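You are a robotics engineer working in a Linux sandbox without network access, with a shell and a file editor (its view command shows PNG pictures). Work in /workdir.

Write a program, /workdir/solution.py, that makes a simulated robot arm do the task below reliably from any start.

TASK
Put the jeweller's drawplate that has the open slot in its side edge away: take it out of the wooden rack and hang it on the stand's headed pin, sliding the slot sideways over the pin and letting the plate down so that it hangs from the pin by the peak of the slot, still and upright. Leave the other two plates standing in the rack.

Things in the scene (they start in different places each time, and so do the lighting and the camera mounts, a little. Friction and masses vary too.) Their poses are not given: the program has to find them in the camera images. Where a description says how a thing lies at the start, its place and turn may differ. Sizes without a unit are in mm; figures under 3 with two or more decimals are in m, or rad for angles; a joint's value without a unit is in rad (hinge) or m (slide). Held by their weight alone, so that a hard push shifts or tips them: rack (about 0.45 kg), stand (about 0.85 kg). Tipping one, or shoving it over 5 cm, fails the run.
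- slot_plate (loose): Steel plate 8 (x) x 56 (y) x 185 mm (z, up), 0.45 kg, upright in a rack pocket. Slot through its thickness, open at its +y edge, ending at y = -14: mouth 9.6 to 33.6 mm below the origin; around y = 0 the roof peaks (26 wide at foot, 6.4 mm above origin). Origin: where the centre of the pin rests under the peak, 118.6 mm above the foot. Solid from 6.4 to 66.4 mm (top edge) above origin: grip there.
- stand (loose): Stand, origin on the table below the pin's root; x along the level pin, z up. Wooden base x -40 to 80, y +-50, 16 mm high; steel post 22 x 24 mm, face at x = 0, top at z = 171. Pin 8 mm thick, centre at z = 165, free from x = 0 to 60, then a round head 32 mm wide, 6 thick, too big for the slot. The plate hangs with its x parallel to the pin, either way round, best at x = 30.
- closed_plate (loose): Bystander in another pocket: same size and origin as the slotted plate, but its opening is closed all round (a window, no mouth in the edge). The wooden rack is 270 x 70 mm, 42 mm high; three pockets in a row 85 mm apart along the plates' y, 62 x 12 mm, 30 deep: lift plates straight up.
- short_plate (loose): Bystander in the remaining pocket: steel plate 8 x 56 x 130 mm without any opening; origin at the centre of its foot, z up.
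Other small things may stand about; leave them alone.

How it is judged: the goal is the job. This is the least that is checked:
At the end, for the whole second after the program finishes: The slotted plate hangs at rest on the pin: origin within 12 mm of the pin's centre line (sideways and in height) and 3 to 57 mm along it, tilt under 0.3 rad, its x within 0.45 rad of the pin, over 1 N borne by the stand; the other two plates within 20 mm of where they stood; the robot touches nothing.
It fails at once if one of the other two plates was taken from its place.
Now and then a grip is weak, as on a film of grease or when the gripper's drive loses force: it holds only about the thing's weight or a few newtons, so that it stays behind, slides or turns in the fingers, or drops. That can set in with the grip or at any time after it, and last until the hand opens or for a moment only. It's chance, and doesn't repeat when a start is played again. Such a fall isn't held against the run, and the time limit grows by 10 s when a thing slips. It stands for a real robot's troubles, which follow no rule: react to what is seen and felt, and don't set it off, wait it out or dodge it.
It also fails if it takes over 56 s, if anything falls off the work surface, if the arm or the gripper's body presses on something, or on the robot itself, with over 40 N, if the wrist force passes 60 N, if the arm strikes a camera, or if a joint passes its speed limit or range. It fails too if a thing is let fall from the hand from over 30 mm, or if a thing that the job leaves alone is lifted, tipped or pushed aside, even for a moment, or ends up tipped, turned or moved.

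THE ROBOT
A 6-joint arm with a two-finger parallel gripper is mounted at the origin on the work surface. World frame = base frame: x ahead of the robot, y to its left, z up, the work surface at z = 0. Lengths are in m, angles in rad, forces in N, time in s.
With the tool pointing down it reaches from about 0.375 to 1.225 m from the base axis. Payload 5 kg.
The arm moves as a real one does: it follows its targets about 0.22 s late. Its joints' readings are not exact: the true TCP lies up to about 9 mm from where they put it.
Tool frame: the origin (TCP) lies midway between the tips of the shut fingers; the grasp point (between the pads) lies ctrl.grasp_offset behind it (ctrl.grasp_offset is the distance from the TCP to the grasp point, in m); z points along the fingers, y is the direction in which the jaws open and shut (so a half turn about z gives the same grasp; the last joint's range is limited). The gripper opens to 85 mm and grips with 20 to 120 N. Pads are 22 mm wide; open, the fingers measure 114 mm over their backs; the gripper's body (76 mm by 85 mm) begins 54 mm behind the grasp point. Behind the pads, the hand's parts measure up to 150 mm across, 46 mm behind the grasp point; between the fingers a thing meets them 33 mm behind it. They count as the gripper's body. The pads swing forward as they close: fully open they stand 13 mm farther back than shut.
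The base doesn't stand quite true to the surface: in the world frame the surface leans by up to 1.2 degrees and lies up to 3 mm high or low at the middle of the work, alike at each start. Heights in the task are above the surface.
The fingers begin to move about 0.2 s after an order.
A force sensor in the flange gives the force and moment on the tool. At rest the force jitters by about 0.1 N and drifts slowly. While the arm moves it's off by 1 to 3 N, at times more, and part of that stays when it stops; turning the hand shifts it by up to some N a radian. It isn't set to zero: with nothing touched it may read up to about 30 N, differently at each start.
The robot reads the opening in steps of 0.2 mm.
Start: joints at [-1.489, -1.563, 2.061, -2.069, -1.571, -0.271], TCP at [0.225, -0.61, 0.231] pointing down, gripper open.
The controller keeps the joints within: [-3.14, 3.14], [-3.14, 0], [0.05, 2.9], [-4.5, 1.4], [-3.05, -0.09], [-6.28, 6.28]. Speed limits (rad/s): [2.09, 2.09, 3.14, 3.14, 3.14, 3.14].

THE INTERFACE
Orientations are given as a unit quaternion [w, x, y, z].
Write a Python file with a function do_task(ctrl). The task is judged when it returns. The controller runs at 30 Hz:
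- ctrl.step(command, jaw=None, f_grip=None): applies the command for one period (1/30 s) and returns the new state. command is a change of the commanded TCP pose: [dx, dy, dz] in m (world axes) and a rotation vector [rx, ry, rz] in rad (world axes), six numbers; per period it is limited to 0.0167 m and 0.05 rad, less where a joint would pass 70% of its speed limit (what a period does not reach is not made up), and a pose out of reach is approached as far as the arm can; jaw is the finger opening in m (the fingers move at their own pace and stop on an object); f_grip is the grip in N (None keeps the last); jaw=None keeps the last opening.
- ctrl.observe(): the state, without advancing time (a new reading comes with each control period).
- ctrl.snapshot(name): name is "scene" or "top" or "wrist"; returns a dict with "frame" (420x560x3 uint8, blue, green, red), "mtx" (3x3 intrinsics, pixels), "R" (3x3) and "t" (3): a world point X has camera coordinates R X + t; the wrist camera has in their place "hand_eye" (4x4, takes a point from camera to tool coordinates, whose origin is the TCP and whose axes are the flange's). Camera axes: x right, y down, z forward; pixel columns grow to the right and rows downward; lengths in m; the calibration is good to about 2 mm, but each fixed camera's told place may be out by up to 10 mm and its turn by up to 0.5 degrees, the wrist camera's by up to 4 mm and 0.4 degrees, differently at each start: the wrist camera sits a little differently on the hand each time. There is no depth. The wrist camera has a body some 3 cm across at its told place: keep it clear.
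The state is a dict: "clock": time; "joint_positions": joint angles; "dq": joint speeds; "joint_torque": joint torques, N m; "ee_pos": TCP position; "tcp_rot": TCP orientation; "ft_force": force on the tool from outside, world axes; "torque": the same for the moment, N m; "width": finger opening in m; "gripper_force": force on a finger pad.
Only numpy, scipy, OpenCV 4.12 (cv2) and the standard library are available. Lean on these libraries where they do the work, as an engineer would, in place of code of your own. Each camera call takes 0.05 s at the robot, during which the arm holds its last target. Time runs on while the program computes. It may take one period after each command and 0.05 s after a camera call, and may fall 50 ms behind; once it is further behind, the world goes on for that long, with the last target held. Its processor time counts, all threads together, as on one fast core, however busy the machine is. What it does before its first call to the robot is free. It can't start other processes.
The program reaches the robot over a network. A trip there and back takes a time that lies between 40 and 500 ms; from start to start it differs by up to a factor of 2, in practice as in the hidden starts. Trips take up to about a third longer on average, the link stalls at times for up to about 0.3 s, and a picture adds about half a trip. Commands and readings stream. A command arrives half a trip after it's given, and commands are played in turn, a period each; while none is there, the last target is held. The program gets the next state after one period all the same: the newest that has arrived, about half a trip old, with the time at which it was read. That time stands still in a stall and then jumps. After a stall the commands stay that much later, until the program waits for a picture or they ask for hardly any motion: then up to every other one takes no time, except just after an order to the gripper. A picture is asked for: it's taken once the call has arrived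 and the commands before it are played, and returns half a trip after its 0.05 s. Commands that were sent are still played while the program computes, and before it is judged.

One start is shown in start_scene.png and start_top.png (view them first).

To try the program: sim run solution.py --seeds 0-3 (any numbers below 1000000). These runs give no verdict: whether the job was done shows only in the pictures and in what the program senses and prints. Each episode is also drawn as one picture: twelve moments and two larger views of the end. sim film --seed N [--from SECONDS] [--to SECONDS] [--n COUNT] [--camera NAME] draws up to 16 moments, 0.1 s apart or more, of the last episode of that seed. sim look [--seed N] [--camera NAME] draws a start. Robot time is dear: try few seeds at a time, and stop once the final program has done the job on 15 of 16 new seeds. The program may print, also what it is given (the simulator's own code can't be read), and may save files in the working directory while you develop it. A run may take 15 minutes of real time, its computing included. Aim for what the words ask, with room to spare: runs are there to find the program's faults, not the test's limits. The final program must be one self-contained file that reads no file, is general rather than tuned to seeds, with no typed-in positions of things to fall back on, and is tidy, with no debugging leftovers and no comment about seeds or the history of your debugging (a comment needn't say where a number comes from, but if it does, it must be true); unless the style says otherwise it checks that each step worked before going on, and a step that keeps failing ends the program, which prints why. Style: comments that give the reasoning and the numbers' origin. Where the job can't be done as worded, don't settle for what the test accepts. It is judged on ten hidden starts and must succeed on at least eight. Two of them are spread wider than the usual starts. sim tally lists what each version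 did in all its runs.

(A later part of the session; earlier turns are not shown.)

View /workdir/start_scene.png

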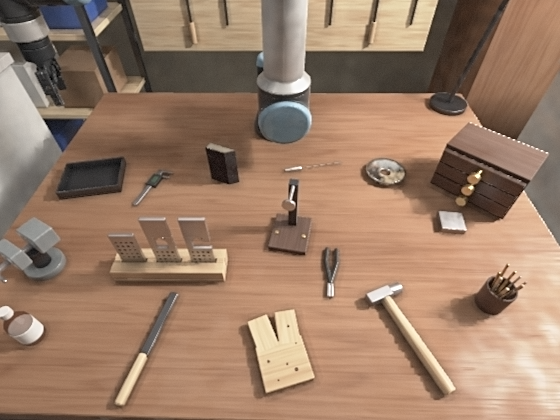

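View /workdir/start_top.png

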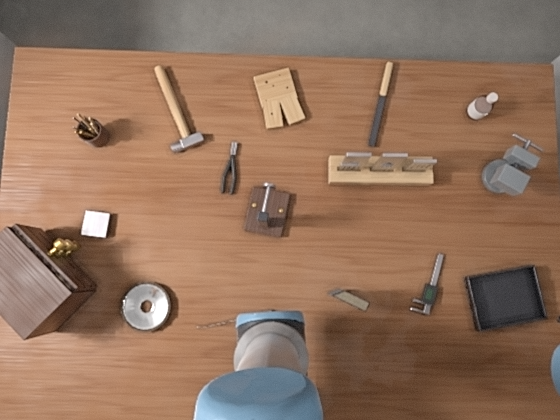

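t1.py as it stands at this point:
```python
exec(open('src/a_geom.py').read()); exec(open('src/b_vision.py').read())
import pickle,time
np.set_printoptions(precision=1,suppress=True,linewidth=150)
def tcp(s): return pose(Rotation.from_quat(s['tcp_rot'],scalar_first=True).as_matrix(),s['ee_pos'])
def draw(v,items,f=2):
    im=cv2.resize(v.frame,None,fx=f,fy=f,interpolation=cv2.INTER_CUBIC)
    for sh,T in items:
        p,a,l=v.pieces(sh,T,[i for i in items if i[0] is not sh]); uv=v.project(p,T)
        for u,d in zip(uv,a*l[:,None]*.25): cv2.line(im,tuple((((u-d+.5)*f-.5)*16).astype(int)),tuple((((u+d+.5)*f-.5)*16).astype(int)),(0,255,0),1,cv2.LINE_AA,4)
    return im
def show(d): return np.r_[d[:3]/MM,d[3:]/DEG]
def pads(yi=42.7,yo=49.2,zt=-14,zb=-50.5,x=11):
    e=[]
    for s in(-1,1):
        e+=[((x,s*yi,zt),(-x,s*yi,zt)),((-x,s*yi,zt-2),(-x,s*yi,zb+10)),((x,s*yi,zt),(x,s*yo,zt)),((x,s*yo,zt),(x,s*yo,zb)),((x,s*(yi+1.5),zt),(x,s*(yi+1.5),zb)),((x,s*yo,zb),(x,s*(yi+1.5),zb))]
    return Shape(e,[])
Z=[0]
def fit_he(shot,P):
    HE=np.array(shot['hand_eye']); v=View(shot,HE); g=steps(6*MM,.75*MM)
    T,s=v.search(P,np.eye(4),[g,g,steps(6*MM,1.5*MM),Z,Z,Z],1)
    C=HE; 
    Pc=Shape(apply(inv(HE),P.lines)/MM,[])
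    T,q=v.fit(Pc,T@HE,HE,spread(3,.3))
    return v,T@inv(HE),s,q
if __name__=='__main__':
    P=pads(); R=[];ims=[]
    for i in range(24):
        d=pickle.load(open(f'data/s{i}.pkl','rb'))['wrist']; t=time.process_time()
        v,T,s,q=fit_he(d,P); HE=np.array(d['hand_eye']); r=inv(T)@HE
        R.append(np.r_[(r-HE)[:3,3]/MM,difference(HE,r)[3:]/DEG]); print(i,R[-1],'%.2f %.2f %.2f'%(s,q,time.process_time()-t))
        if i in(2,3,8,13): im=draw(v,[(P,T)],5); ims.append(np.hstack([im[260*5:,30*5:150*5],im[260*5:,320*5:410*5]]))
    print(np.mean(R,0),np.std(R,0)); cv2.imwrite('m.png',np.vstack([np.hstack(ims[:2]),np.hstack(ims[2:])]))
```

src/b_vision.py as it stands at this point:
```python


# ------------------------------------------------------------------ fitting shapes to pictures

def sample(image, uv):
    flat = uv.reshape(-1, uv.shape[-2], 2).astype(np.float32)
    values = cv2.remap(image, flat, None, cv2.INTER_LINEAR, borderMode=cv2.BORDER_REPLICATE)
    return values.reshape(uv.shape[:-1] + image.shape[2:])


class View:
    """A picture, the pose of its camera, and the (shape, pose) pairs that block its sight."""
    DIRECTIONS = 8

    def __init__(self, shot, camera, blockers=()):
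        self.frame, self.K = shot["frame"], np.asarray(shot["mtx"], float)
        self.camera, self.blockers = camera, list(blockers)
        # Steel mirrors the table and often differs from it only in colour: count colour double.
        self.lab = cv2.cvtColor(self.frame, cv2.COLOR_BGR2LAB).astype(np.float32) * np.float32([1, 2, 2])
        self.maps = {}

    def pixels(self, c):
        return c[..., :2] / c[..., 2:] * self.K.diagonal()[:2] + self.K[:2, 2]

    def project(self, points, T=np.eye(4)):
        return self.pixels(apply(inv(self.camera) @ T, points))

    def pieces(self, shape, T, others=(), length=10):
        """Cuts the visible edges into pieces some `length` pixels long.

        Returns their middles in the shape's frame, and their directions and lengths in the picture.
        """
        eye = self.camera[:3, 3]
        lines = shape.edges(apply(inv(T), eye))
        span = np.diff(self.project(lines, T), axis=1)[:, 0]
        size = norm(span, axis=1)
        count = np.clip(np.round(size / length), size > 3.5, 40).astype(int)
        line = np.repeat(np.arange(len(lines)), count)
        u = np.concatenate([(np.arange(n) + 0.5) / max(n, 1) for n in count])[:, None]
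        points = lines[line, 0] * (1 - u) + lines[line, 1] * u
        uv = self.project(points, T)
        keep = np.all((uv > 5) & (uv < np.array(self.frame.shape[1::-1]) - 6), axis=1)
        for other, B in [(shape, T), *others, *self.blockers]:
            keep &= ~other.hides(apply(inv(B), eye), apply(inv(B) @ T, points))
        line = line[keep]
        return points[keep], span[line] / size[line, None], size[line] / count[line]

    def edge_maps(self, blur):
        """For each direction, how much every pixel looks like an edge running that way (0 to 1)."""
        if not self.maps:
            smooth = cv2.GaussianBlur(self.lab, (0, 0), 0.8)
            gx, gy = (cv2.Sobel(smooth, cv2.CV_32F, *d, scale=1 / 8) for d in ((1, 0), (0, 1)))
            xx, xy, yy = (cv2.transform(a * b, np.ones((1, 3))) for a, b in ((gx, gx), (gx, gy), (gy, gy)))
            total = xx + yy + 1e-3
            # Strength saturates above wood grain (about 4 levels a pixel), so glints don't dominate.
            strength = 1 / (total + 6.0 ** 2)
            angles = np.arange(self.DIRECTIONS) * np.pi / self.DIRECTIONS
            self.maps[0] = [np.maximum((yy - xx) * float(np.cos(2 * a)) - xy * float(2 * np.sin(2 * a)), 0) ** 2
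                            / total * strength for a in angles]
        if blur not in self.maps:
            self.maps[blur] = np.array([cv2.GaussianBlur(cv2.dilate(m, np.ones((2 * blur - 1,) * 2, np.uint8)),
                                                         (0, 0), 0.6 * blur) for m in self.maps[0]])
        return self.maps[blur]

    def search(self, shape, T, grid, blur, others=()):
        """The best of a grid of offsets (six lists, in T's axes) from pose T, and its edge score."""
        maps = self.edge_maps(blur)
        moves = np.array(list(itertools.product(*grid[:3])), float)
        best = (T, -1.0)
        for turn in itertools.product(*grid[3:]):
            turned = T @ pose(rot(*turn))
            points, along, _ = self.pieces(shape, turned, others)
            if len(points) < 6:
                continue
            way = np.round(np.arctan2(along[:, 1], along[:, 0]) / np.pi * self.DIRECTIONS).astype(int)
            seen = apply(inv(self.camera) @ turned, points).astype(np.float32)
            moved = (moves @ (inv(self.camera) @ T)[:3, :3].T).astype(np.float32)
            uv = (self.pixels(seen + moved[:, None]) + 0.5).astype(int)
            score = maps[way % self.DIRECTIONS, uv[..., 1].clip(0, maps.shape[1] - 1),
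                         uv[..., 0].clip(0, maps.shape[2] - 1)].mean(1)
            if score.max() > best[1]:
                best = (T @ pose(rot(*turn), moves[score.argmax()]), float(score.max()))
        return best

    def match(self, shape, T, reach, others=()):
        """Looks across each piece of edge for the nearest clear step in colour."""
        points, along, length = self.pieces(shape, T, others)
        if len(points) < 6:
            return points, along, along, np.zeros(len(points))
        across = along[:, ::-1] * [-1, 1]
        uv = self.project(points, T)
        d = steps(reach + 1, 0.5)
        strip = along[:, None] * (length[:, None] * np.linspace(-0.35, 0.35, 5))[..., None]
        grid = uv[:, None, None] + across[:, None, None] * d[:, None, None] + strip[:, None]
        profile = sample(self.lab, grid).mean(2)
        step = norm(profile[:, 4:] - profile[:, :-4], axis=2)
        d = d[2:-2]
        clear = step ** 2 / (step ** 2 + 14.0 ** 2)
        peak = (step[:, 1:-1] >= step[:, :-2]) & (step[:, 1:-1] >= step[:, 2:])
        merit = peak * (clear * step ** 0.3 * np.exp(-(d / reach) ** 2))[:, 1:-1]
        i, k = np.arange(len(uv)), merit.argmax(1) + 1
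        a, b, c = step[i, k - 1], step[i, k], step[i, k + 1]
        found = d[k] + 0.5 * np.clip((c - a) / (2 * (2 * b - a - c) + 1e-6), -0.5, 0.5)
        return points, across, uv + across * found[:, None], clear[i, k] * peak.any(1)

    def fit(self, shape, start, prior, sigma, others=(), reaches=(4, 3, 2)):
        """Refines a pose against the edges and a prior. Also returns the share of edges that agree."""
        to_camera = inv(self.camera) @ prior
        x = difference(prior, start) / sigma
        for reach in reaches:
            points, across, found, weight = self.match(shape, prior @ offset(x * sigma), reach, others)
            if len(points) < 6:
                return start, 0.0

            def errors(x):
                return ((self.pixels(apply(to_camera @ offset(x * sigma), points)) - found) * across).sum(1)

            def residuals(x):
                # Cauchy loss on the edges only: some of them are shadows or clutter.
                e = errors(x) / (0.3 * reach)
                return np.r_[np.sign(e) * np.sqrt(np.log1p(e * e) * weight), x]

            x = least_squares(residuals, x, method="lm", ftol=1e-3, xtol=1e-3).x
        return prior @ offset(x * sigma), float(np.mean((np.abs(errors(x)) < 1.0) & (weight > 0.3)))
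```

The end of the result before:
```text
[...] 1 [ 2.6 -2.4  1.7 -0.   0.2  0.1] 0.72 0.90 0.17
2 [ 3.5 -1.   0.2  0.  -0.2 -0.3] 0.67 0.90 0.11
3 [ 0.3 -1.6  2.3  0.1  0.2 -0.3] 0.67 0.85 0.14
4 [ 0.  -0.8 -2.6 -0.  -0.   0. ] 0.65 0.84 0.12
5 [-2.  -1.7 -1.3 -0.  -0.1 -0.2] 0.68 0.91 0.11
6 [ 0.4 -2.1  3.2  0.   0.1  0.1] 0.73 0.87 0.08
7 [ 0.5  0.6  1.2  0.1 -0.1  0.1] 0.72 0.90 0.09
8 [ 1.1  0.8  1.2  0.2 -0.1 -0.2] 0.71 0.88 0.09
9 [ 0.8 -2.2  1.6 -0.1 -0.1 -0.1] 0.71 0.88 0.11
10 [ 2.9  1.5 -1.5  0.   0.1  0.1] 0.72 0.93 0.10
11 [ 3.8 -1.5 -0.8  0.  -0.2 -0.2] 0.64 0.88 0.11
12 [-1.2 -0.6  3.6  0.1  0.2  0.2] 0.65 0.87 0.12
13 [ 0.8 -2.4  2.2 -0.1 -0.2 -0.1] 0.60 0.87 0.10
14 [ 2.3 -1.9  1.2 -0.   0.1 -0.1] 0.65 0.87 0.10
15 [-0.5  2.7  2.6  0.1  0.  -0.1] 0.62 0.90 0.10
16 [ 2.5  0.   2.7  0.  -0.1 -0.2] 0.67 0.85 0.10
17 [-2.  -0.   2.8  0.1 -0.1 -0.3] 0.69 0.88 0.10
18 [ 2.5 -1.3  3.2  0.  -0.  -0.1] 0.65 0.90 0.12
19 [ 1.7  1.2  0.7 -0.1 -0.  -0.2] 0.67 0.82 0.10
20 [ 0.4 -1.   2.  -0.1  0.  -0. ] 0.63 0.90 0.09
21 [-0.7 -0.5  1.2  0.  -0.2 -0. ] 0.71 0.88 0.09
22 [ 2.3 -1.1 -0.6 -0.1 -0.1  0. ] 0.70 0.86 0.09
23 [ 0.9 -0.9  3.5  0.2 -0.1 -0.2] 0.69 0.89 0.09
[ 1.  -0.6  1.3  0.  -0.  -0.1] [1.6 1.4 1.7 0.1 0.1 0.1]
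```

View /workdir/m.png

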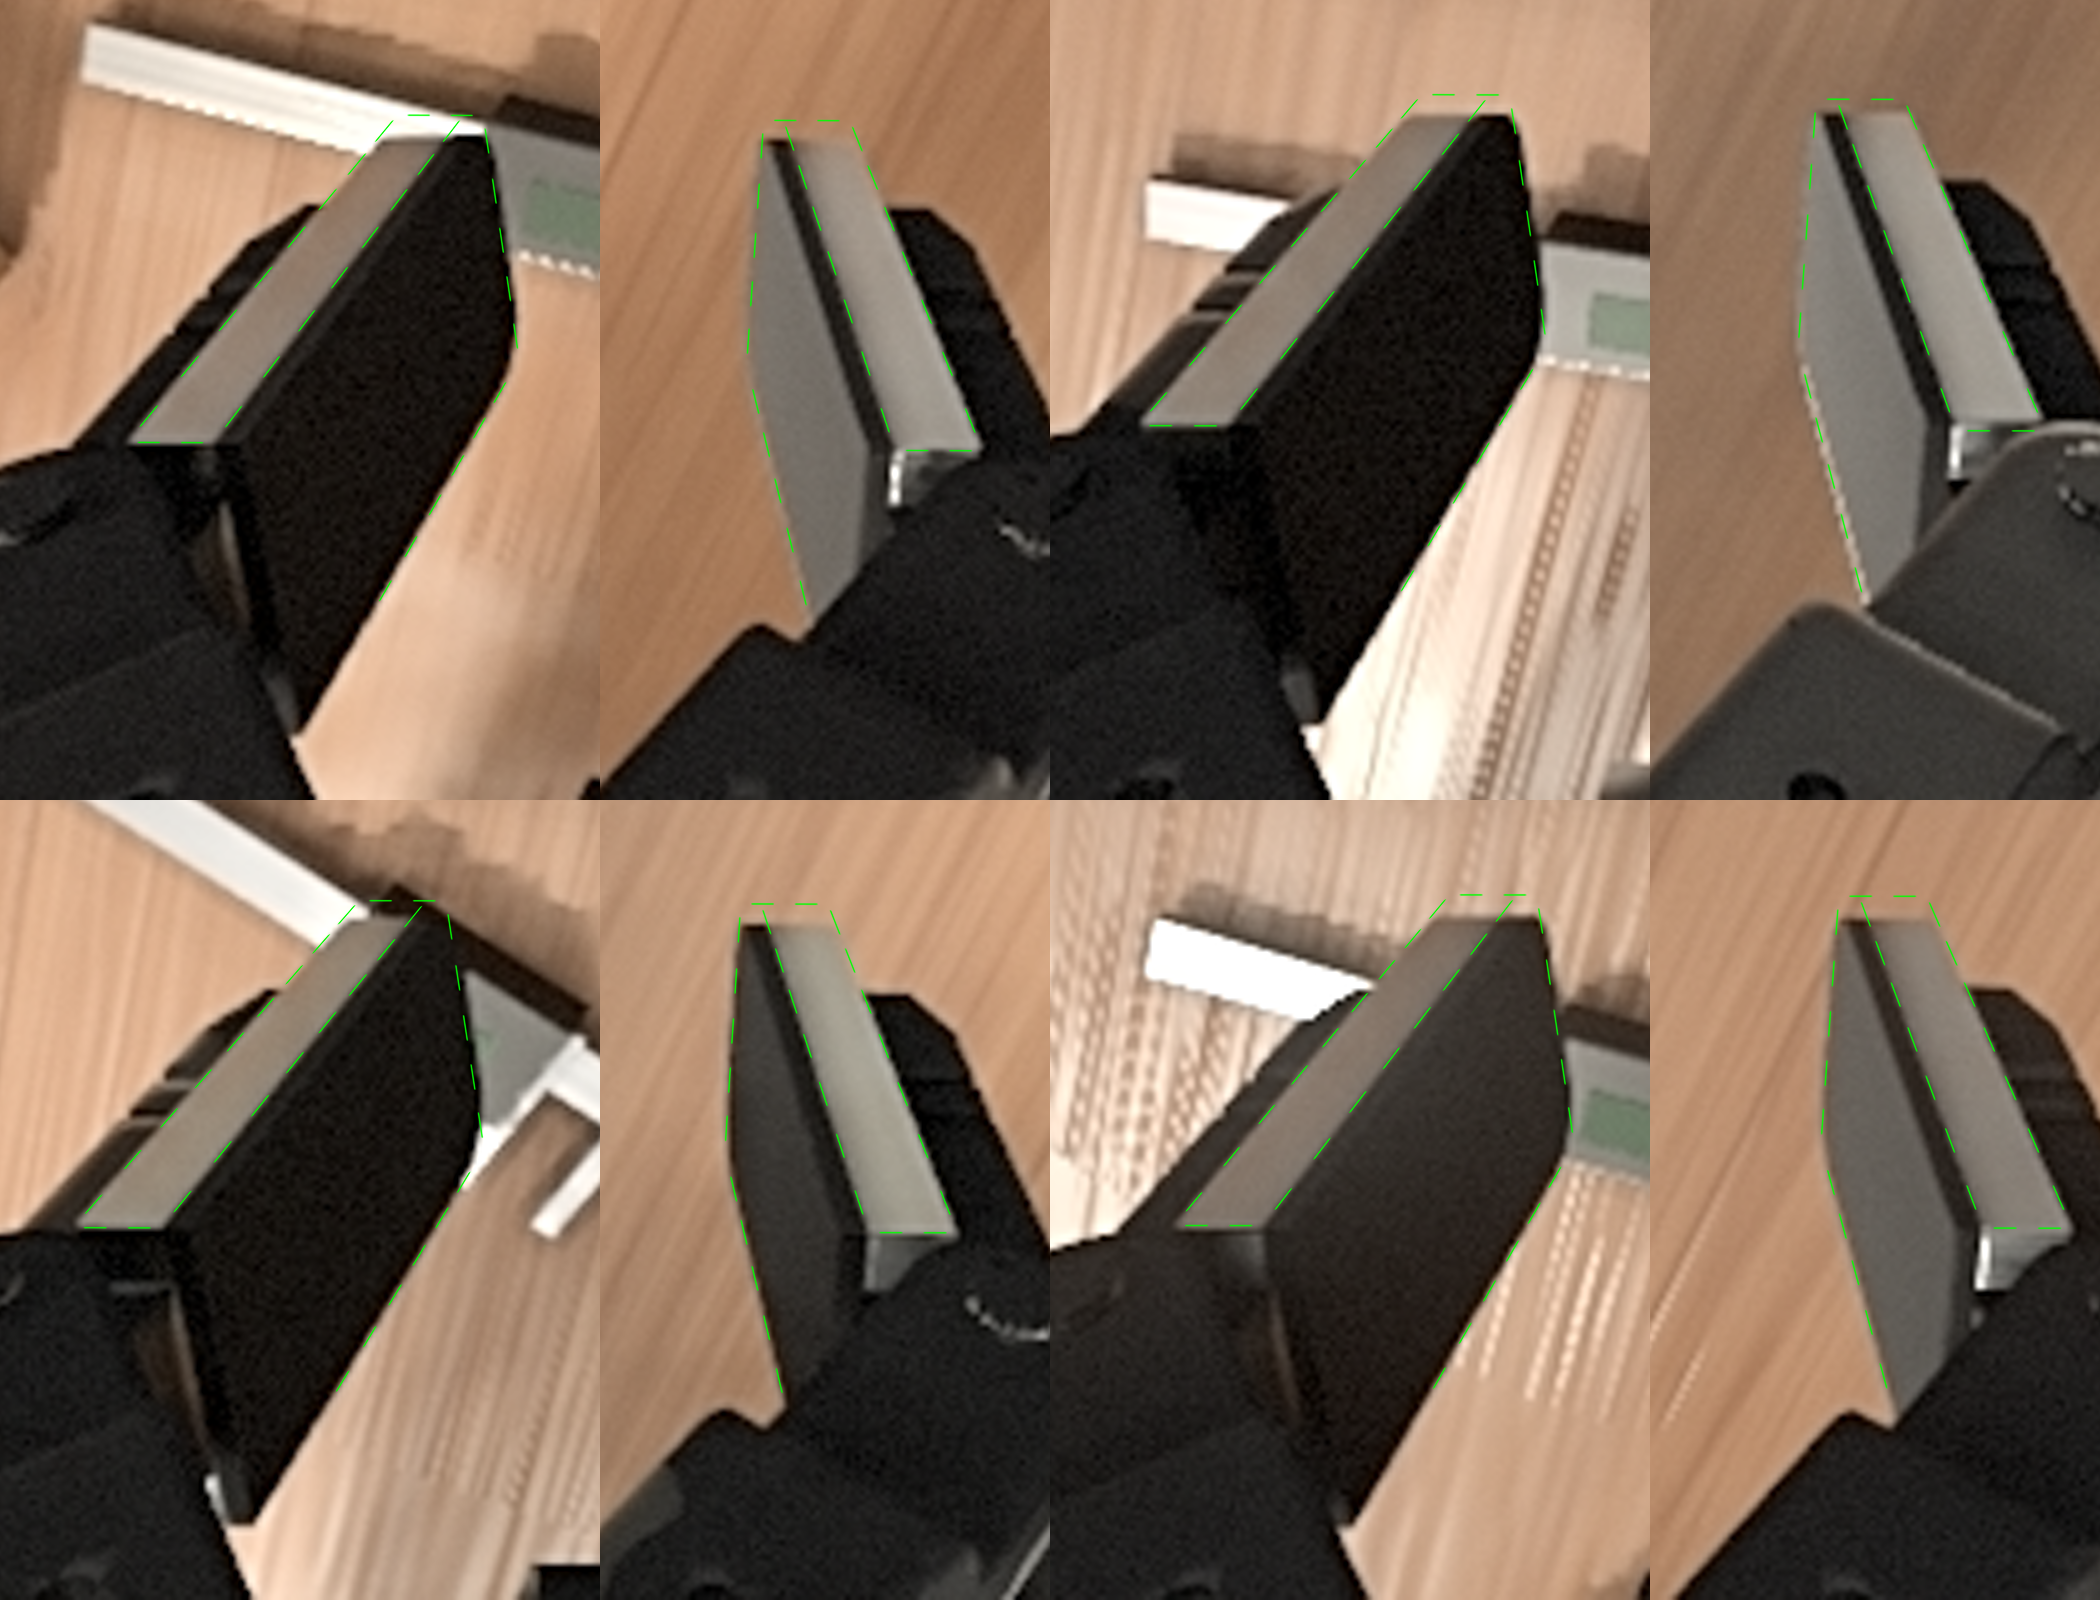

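```bash
cd /workdir; cat > t2.py <<'E'
from t1 import *
def lines(p):
    yi,ym,yo,zt,zb,zt2=p; x=11; e=[]
    for s in(-1,1):
        e+=[((x,s*yi,zt2),(-x,s*yi,zt2)),((-x,s*yi,zt-2),(-x,s*yi,zb+10)),((x,s*yi,zt),(x,s*yo,zt)),((x,s*yo,zt),(x,s*yo,zb)),((x,s*ym,zt),(x,s*ym,zb)),((x,s*yo,zb),(x,s*ym,zb))]
    return np.array(e)
p=np.array([42.7,44.2,49.2,-17,-50.5,-14.5])
shots=[pickle.load(open(f'data/s{i}.pkl','rb'))['wrist'] for i in range(24)]; HE=np.array(shots[0]['hand_eye'])
for it in range(2):
    L=lines(p); obs=[];x0=[]
    for d in shots:
        v,T,s,q=fit_he(d,Shape(L,[])); x0.append(difference(HE,inv(T)@HE)); o=[]
        for k,l in enumerate(L):
            a,b,c=l[0],l[1],None
            pts,ac,f,w=v.match(Shape([l]*6,[]),T,2); n=len(pts)//6
            o+=[(k,*ff) for ff,ww in zip(f[:n],w[:n]) if ww>.4]
        obs.append(np.array(o))
    sg=spread(1.7,.15)
    def res(z):
        L=lines(z[:6])*MM; r=[z[6:],[(z[0]-42.7)/.1]]
        for o,x in zip(obs,z[6:].reshape(-1,6)):
            u=v.pixels(apply(inv(HE@offset(x*sg)),L))[o[:,0].astype(int)]; t=u[:,1]-u[:,0]; t/=norm(t,axis=1)[:,None]; e=o[:,1:]-u[:,0]
            e=(e[:,0]*t[:,1]-e[:,1]*t[:,0])/.6; r.append(np.sign(e)*np.sqrt(np.log1p(e*e)))
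        return np.concatenate(r)
    z=least_squares(res,np.r_[p,(np.array(x0)/sg).ravel()],max_nfev=30).x; p=z[:6]; X=z[6:].reshape(-1,6)*sg
    print(p.round(2).tolist(),show(X.mean(0)),show(X.std(0)))
E
python3 t2.py
```

```text
[42.68, 44.01, 49.08, -18.64, -52.15, -14.65] [-0.7 -0.7 -0.2  0.   0.  -0. ] [1.3 1.5 1.7 0.  0.1 0.1]
[42.68, 44.0, 49.07, -18.68, -52.18, -14.6] [-0.7 -0.7 -0.2  0.   0.  -0. ] [1.3 1.5 1.7 0.  0.1 0.1]
```

```bash
cd /workdir; cat > t3.py <<'E'
from t1 import *
def mk():
    e=[]
    for s in(-1,1):
        f,m,b=42.7*s,44*s,49.1*s
        e+=[((11,f,-14.6),(-11,f,-14.6)),((-11,f,-20),(-11,f,-42)),((11,f,-18.7),(11,b,-18.7)),((11,b,-18.7),(11,b,-52.2)),((11,m,-18.7),(11,m,-52.2)),((11,b,-52.2),(11,m,-52.2))]
    return Shape(e,[])
P=mk()
HAND=Shape([],[box((-12,12),(s*41,s*60),(-60,-13)) for s in(-1,1)]+[box((-20,20),(s*25,s*80),(-100,-45)) for s in(-1,1)])
def locate(v,sh,T):
    g=steps(28*MM,4*MM)
    A,s=v.search(sh,T,[g,g,steps(12*MM,6*MM),Z,Z,steps(9*DEG,3*DEG)],3)
    g=steps(4*MM,1.3*MM)
    A,s2=v.search(sh,A,[g,g,steps(6*MM,2*MM),Z,Z,steps(2*DEG,1*DEG)],1)
    B,q=v.fit(sh,A,A,spread(10,(1,1,3))); return B,s2,q
if __name__=='__main__':
  ims=[]
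  for i in range(3):
    d=pickle.load(open(f'data/w{i}.pkl','rb')); HE0=np.array(d['wrist']['hand_eye'])
    for sh in [d['wrist']]+[x[0] for x in d['v']]:
        v,T,s,q=fit_he(sh,P); HE=inv(T)@HE0; print(' he',show(difference(HE0,HE)),round(q,2))
    V=[View(a,tcp(s)@HE,[(HAND,tcp(s))]) for a,s in d['v']]; col=[]
    for k,v in enumerate(V):
        sh,T=(STAND,d['stand']) if k<2 else (RACK,d['rack'])
        t=time.process_time(); B,s,q=locate(v,sh,T); t=time.process_time()-t
        ref=shift(.03,0,.165) if k<2 else shift(0,0,.042)
        print(i,k,show(difference(T@ref,B@ref)),'%.2f %.2f t%.2f'%(s,q,t)); col.append(draw(v,[(sh,B)])[:600,250:950])
    ims.append(np.vstack(col[:4]))
  cv2.imwrite('m.png',np.hstack(ims))
E
python3 t3.py
```

View /workdir/m.png

```text
 he [-2.6 -1.9 -0.5  0.2  0.3  0.2] 0.97
 he [-2.6 -2.1 -0.5  0.1  0.2  0.1] 0.88
 he [-2.6 -2.3 -0.3  0.1  0.2  0.1] 0.97
 he [-2.8 -2.2 -0.5  0.1  0.3  0.1] 0.86
 he [-2.7 -2.5 -0.4  0.   0.3  0.1] 1.0
 he [-2.9 -1.5 -1.2  0.4  0.3  0.1] 0.93
0 0 [ 4.1 -1.4  4.   0.  -0.  -0. ] 0.45 0.42 t0.28
0 1 [ 4.   1.3 -6.  -0.  -0.   0. ] 0.49 0.77 t0.42
0 2 [ 7.9  1.3  4.  -0.  -0.   1. ] 0.58 0.82 t0.42
0 3 [ 5.3  0.   6.  -0.   0.   1. ] 0.77 0.85 t0.49
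0 4 [ 5.3 -1.4  4.  -0.   0.   1. ] 0.71 0.90 t1.11
 he [ 1.7 -1.5 -0.8  0.1  0.1  0.1] 1.0
 he [ 1.7 -1.4 -0.9  0.2  0.1  0.1] 1.0
 he [ 1.7 -1.6 -0.9  0.1  0.1  0.1] 0.88
 he [ 1.6 -1.8 -0.7  0.   0.1  0.1] 0.93
 he [ 1.9 -1.5 -0.8  0.1  0.   0.1] 0.98
 he [ 1.8 -1.5 -0.8  0.1  0.   0.1] 0.93
1 0 [ 3.9 -6.9  6.  -0.  -0.  -3. ] 0.41 0.39 t0.27
1 1 [ 6.7 -5.5  2.   0.  -0.  -3. ] 0.46 0.67 t0.23
1 2 [ 9.4 -8.   4.   0.  -0.   0. ] 0.54 0.59 t0.19
1 3 [ 10.7 -10.7   6.   -0.   -0.    1. ] 0.76 0.94 t0.19
1 4 [ 10.7 -10.7   6.   -0.   -0.    1. ] 0.71 0.88 t0.18
 he [-1.1 -2.6 -2.1  0.  -0.1 -0.2] 0.98
 he [-1.3 -2.5 -2.3  0.1 -0.1 -0.2] 0.98
 he [-1.2 -2.6 -2.1  0.1 -0.1 -0.3] 1.0
 he [-1.3 -2.7 -2.4 -0.  -0.  -0.2] 0.95
 he [-1.3 -2.5 -2.3  0.1 -0.  -0.1] 0.96
 he [-1.3 -2.4 -2.5  0.1 -0.  -0. ] 0.93
2 0 [-4.  1. -0. -0. -0.  2.] 0.48 0.63 t0.26
2 1 [-1.4  2.3 -6.   0.   0.   2. ] 0.44 0.62 t0.23
2 2 [ 4.  -2.7  6.  -0.   0.   2. ] 0.49 0.72 t0.18
2 3 [ 5.3 -4.   8.   0.   0.   1. ] 0.81 0.93 t0.18
2 4 [ 5.3 -4.   8.   0.  -0.   1. ] 0.80 0.92 t0.18
```

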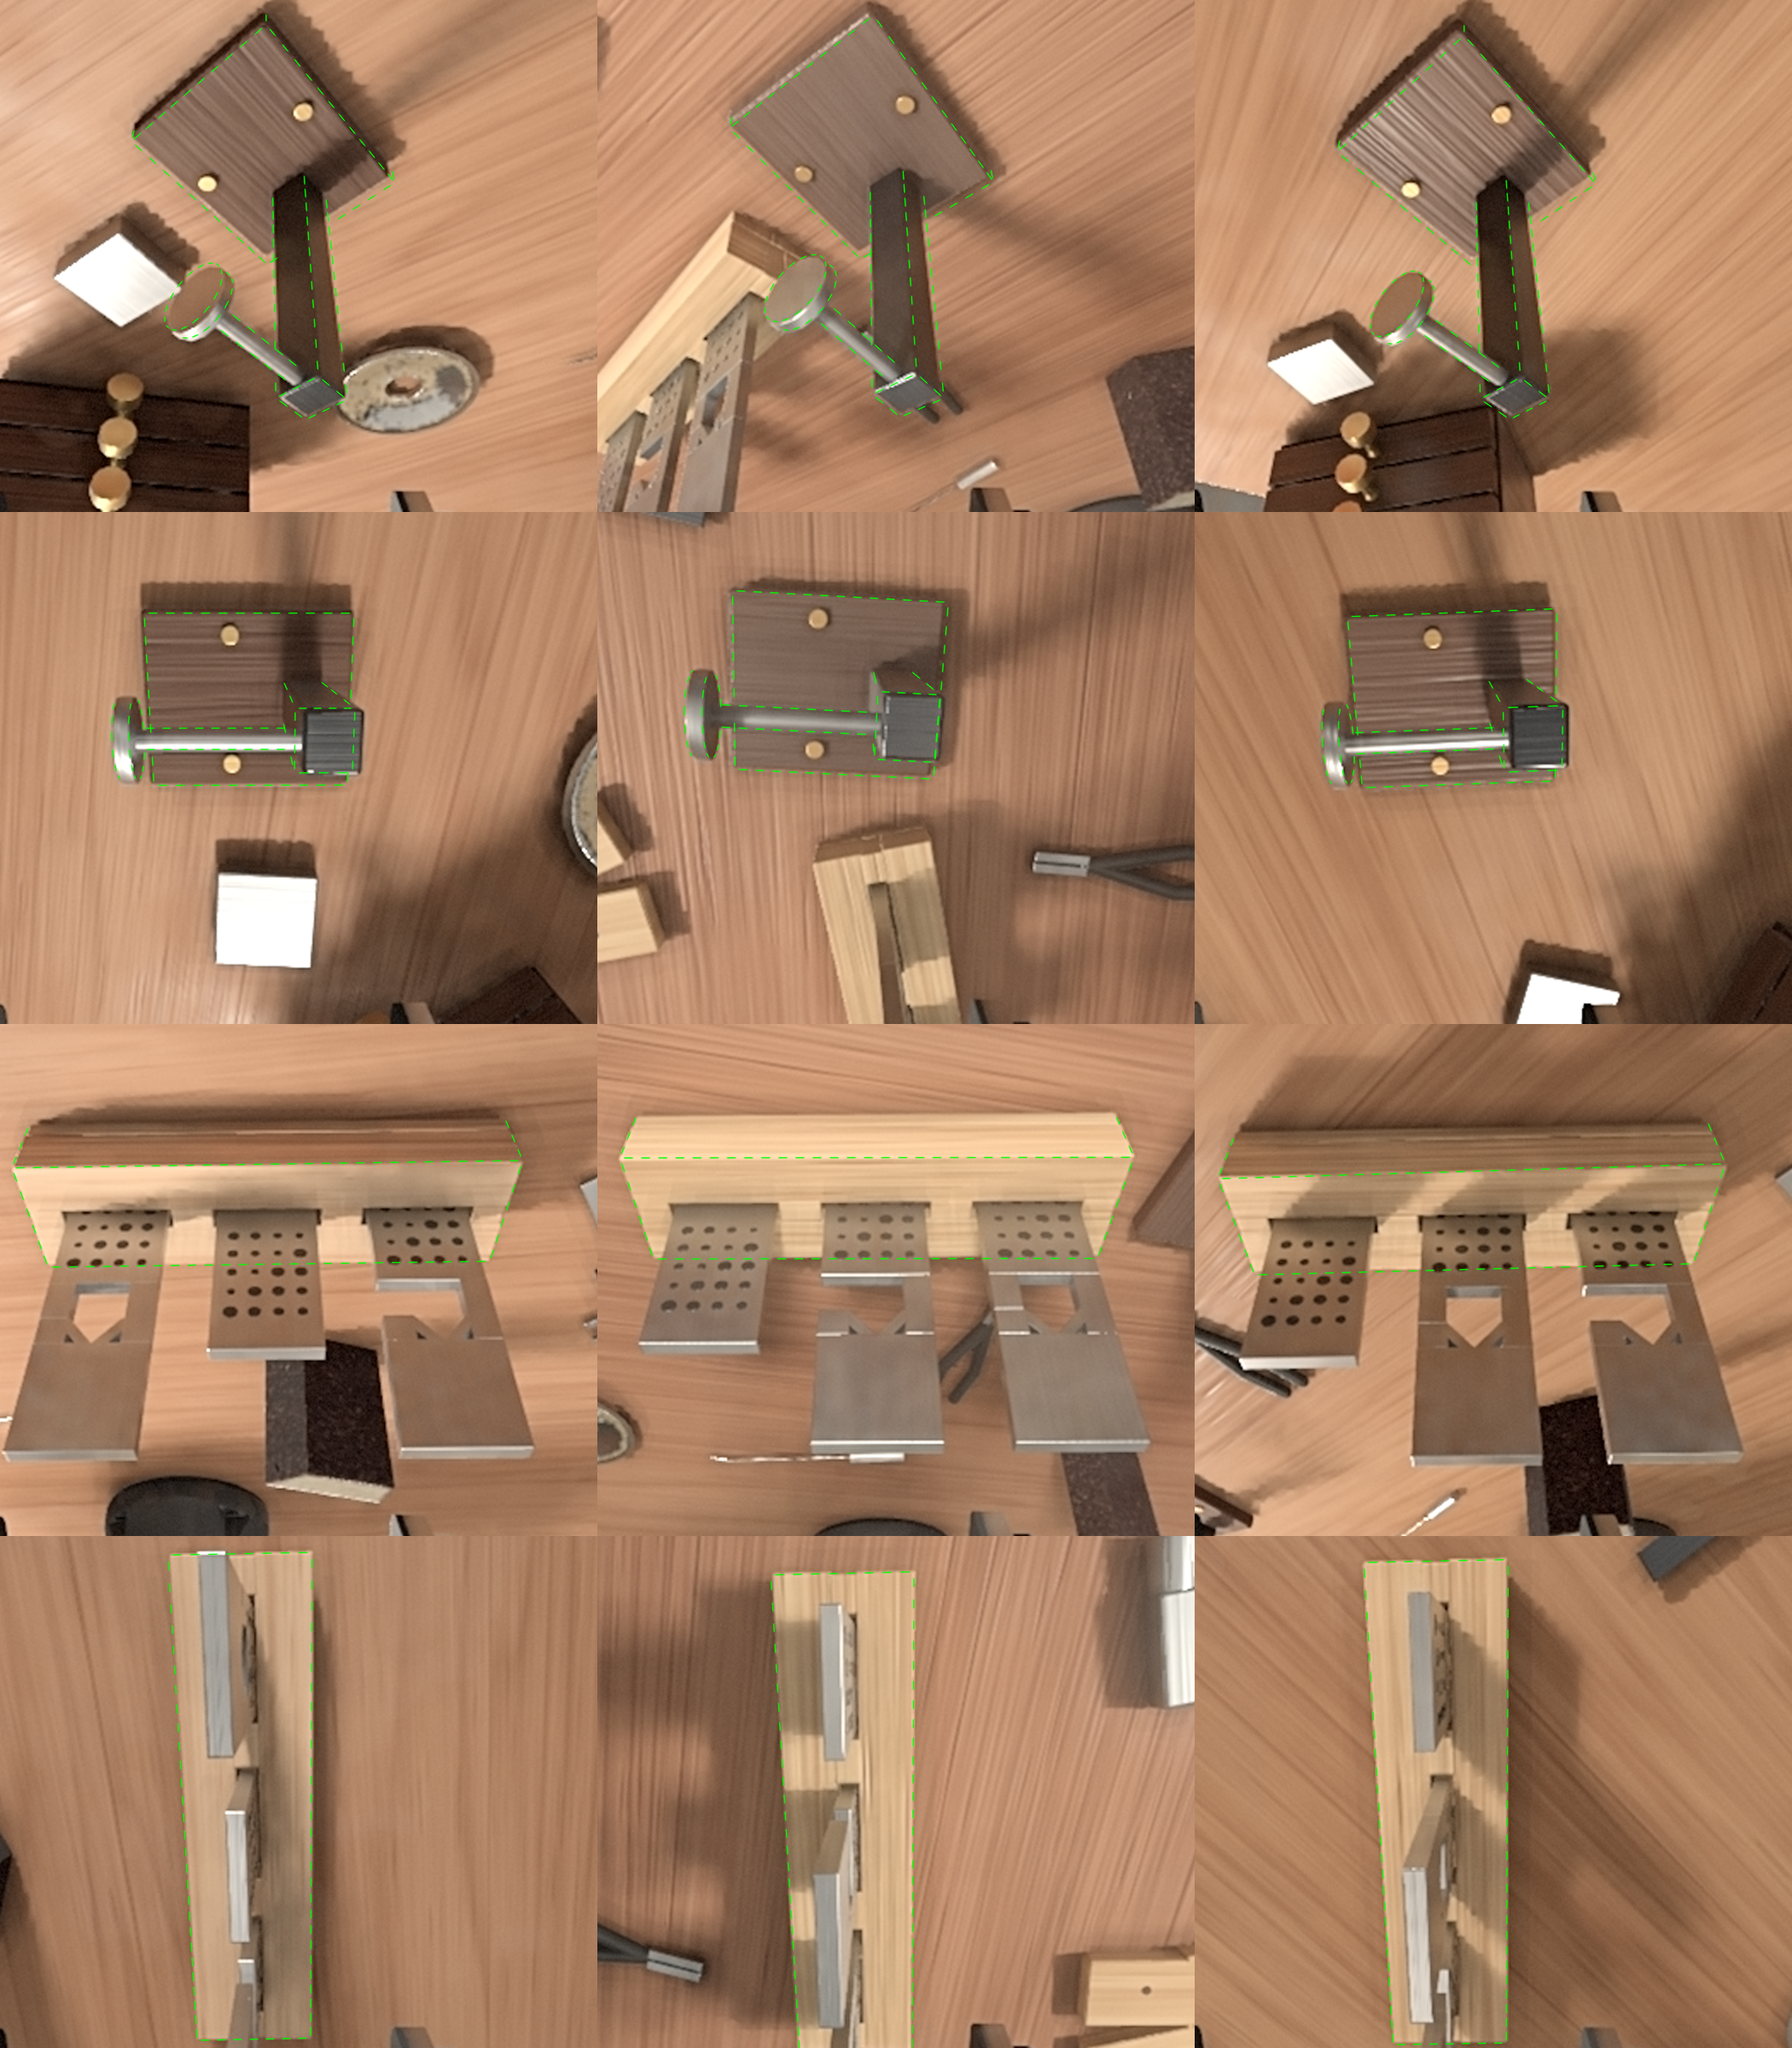

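```bash
cd /workdir; python3 - <<'E'
s=open('src/b_vision.py').read()
s=s.replace('''            x = least_squares(residuals, x, method="lm", ftol=1e-3, xtol=1e-3).x''','''            x = x + least_squares(lambda dx: residuals(x + dx), np.zeros(6), method="lm", ftol=1e-3).x''')
open('src/b_vision.py','w').write(s)
E
python3 t3.py | grep -v he
```

View /workdir/m.png

```text
0 0 [-0.5  2.1 -0.8 -1.4 -1.5 -0.1] 0.45 0.71 t0.29
0 1 [ 2.8  0.6 -0.2 -0.5 -0.8 -0.2] 0.49 0.80 t0.31
0 2 [ 7.3  1.1  3.   0.1 -0.3  0.7] 0.58 0.84 t0.86
0 3 [ 5.9  0.6  5.6 -0.5 -0.3  1. ] 0.77 0.94 t0.95
0 4 [ 5.8  0.8  5.6 -0.7 -0.5  1. ] 0.71 0.97 t1.12
1 0 [-0.4 -2.1 -0.3 -1.  -1.5 -3.2] 0.41 0.74 t0.29
1 1 [ 6.9 -5.3 -0.3 -0.2 -0.1 -2.9] 0.46 0.77 t0.28
1 2 [ 9.1 -7.8  3.5  0.  -1.8  0.4] 0.54 0.88 t0.20
1 3 [ 10.5 -10.3   6.8   0.1  -0.2   0.6] 0.76 0.99 t0.19
1 4 [ 10.5 -10.1   6.1  -0.1  -0.1   0.6] 0.71 0.95 t0.18
2 0 [-4.9  2.1 -1.5 -0.3 -1.2  2.2] 0.48 0.73 t0.24
2 1 [-1.8  1.3 -4.   0.7 -0.2  2.3] 0.44 0.75 t0.20
2 2 [ 4.  -3.1  5.5 -0.1 -0.2  1.5] 0.49 0.88 t0.20
2 3 [ 5.4 -3.6  8.5  0.5 -0.   1.2] 0.81 0.96 t0.17
2 4 [ 5.2 -3.8  7.8  0.3  0.   1.2] 0.80 0.94 t0.17
```

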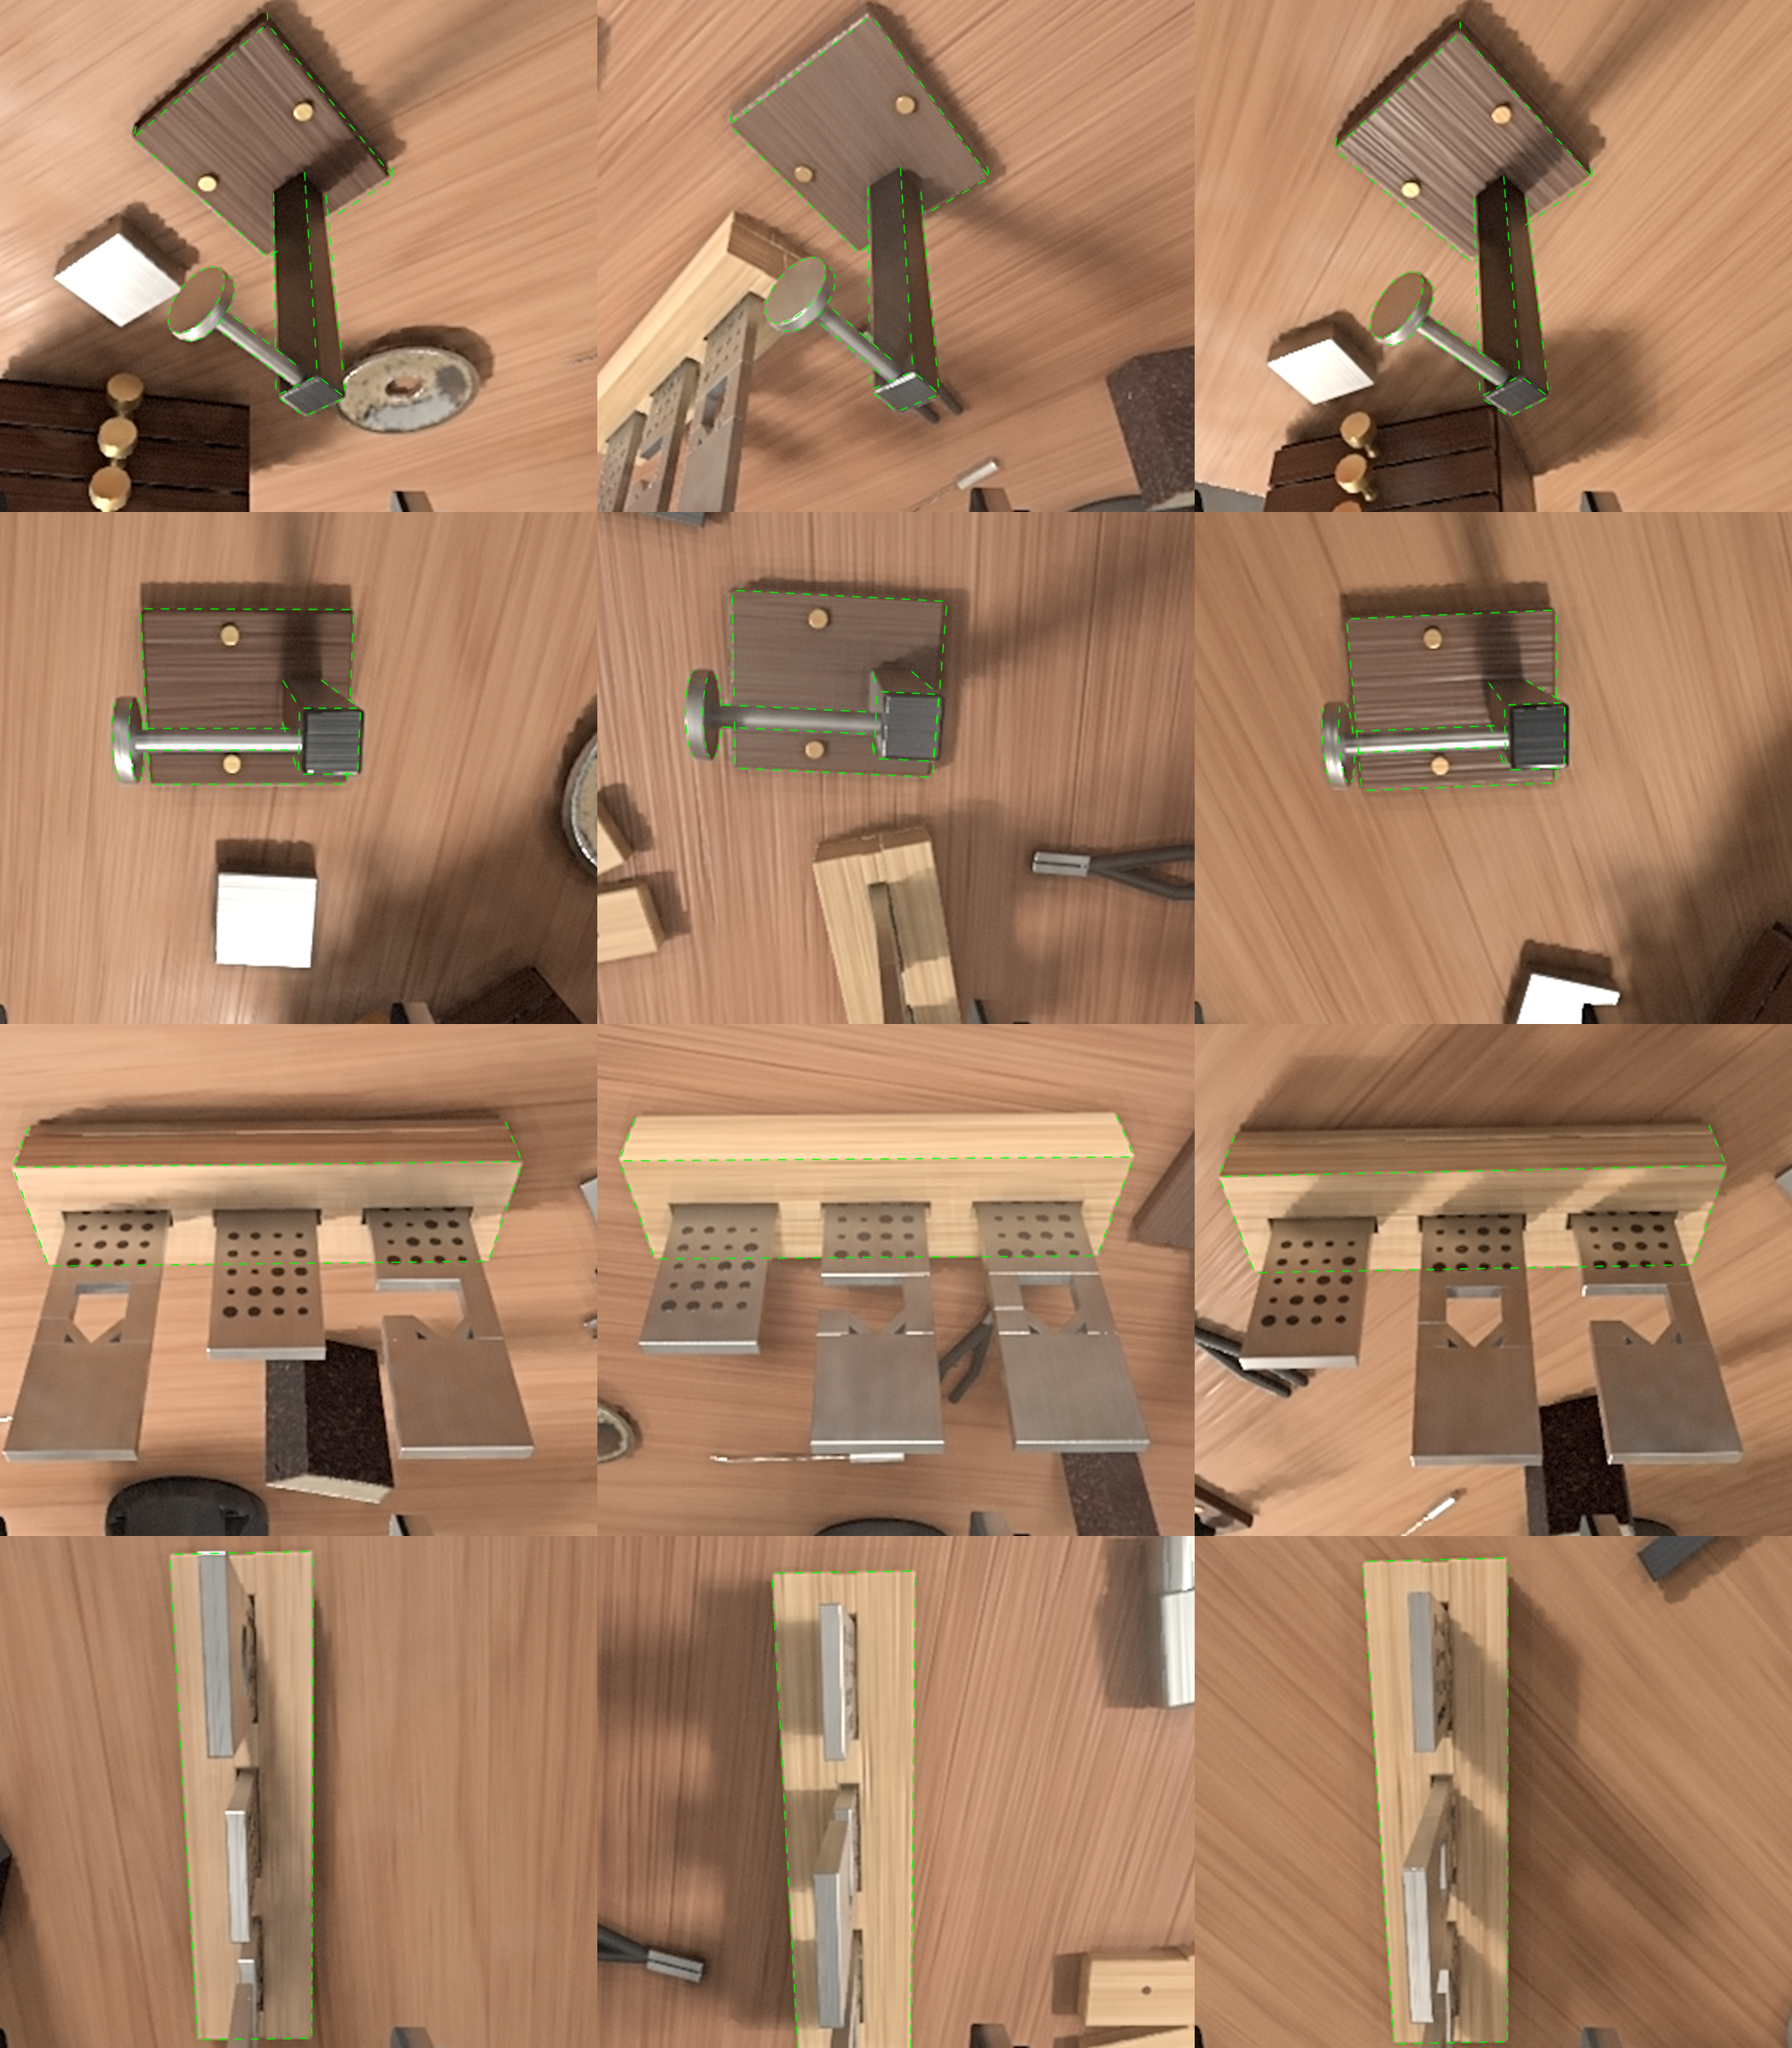

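```bash
cd /workdir; cat > t4.py <<'E'
from t3 import *
S=[]
for i in range(3):
    d=pickle.load(open(f'data/w{i}.pkl','rb')); HE0=np.array(d['wrist']['hand_eye']); obs=[]; B={}
    for k,(a,s) in enumerate(d['v']):
        v,T,_,q=fit_he(a,P); HE=inv(T)@HE0
        if k in(1,3): obs.append((None,None,v.match(P,T,2)))
        v=View(a,tcp(s)@HE,[(HAND,tcp(s))]); sh,T=(STAND,d['stand']) if k<2 else (RACK,d['rack'])
        b,_,q=locate(v,sh,T); B[int(k>1)]=b; obs.append((int(k>1),tcp(s),v.match(sh,b,2)))
        if k==2:
            for y in POCKETS:
                c=[v.search(p,b@shift(0,y,.1306),[steps(.004,.001),steps(.004,.001),Z,Z,Z,Z],1,[(RACK,b)]) for p in(TALL_PLATE,SHORT_PLATE)]
                print(i,y,[(round(s,2),show(difference(b@shift(0,y,.1306),T))[:3]) for T,s in c])
    S.append((obs,B))
K=v.K
def res(z,si):
    k=z[:4]*si; r=[z]
    for (obs,B),x in zip(S,z[4:].reshape(3,-1)):
        HE=HE0@offset(x[:6]*spread(2,.25)); b=[B[j]@offset(x[6+6*j:12+6*j]*spread(20,3)) for j in(0,1)]
        for j,tool,(p,ac,f,w) in obs:
            c=apply(inv(HE) if j is None else inv(tool@HE)@b[j],p); n=c[:,:2]/c[:,2:]
            u=n*(1+k[3]*(n**2).sum(1))[:,None]*K[0,0]*(1+k[0])+K[:2,2]+k[1:3]
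            e=((u-f)*ac).sum(1)/.6; r.append(np.sign(e)*np.sqrt(np.log1p(e*e)*w))
    return np.concatenate(r)
for si in ([0,0,0,0],[.02,0,0,0],[0,0,0,.1],[.02,8,8,0],[.02,8,8,.1]):
    o=least_squares(res,np.zeros(58),args=(np.array(si),),method='lm'); z=o.x
    print('cost',o.cost,(z[:4]*si).round(4).tolist())
    for (obs,B),x in zip(S,z[4:].reshape(3,-1)):
        b=[B[j]@offset(x[6+6*j:12+6*j]*spread(20,3)) for j in(0,1)]
        print('  ',show(x[:6]*spread(2,.25)).round(2).tolist(),[(np.r_[t[2,3]/MM,t[:2,2]/DEG]) for t in b])
E
python3 t4.py
```

```text
0 -0.085 [(0.6, array([-4.,  0.,  0.])), (0.31, array([1., 1., 0.]))]
0 0.0 [(0.33, array([1., 1., 0.])), (0.74, array([-2.,  1.,  0.]))]
0 0.085 [(0.67, array([-3., -0.,  0.])), (0.38, array([ 2., -1.,  0.]))]
1 -0.085 [(0.51, array([ 2., -0.,  0.])), (0.27, array([4., 1., 0.]))]
1 0.0 [(0.55, array([1., 1., 0.])), (0.22, array([-4.,  1.,  0.]))]
1 0.085 [(0.24, array([-4.,  2., -0.])), (0.53, array([ 2., -0., -0.]))]
2 -0.085 [(0.66, array([-3., -2.,  0.])), (0.38, array([-4., -2.,  0.]))]
2 0.0 [(0.8, array([-3., -1.,  0.])), (0.44, array([-3., -1.,  0.]))]
2 0.085 [(0.3, array([-2., -1.,  0.])), (0.73, array([-1., -1.,  0.]))]
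cost 429.58039436751346 [-0.0, -0.0, -0.0, 0.0]
   [-2.31, -2.1, -0.26, 0.12, 0.2, 0.31] [array([ 1.7, -1.4,  0.1]), array([3.8, 0.1, 0.6])]
   [1.4, -1.09, -1.04, 0.29, 0.25, 0.14] [array([5. , 0. , 0.3]), array([ 5.1, -2. , -0. ])]
   [-1.3, -2.55, -2.16, 0.08, -0.05, -0.18] [array([ 0.6, -0.8, -0. ]), array([ 7.2, -0.2, -0.4])]
cost 426.21702905945335 [0.0045, 0.0, 0.0, -0.0]
   [-2.45, -1.75, -0.97, 0.28, 0.26, 0.32] [array([ 1.1, -1.4,  0.2]), array([ 3.2, -0.1,  0.5])]
   [1.52, -0.82, -1.65, 0.43, 0.19, 0.11] [array([ 4.6, -0. ,  0.1]), array([ 4.1, -2. , -0.1])]
   [-1.17, -2.34, -2.78, 0.18, -0.11, -0.19] [array([ 0.4, -0.8, -0.2]), array([ 6.4, -0.3, -0.3])]
cost 420.72618899067606 [0.0, 0.0, -0.0, -0.0228]
   [-2.15, -1.89, 0.52, 0.2, 0.2, 0.41] [array([ 1.2, -1.4,  0.2]), array([3.3, 0.2, 0.5])]
   [1.69, -1.1, -0.12, 0.26, 0.2, 0.24] [array([ 4.9, -0. ,  0.5]), array([ 5.3, -1.9,  0. ])]
   [-1.05, -2.61, -1.26, 0.04, -0.1, -0.1] [array([ 0.6, -0.7,  0.1]), array([ 7.4, -0.2, -0.2])]
cost 424.67260324458084 [0.0044, -0.4796, -1.5172, 0.0]
   [-2.41, -1.86, -1.04, 0.46, 0.18, 0.33] [array([ 1.3, -1.4,  0.1]), array([3.3, 0.1, 0.5])]
   [1.52, -0.94, -1.72, 0.59, 0.13, 0.12] [array([ 4.8, -0. ,  0.2]), array([ 4.4, -2. , -0.1])]
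   [-1.2, -2.48, -2.85, 0.34, -0.16, -0.19] [array([ 0.6, -0.8, -0.1]), array([ 6.8, -0.3, -0.3])]
cost 418.5986395361238 [0.0024, -0.1376, -1.5244, -0.0202]
   [-2.17, -1.91, -0.03, 0.42, 0.18, 0.4] [array([ 1.3, -1.4,  0.1]), array([3.3, 0.2, 0.5])]
   [1.68, -1.11, -0.68, 0.49, 0.17, 0.22] [array([ 4.9, -0. ,  0.4]), array([ 5.2, -1.9,  0. ])]
   [-1.05, -2.63, -1.81, 0.26, -0.13, -0.11] [array([ 0.6, -0.8,  0.1]), array([ 7.3, -0.2, -0.3])]
```

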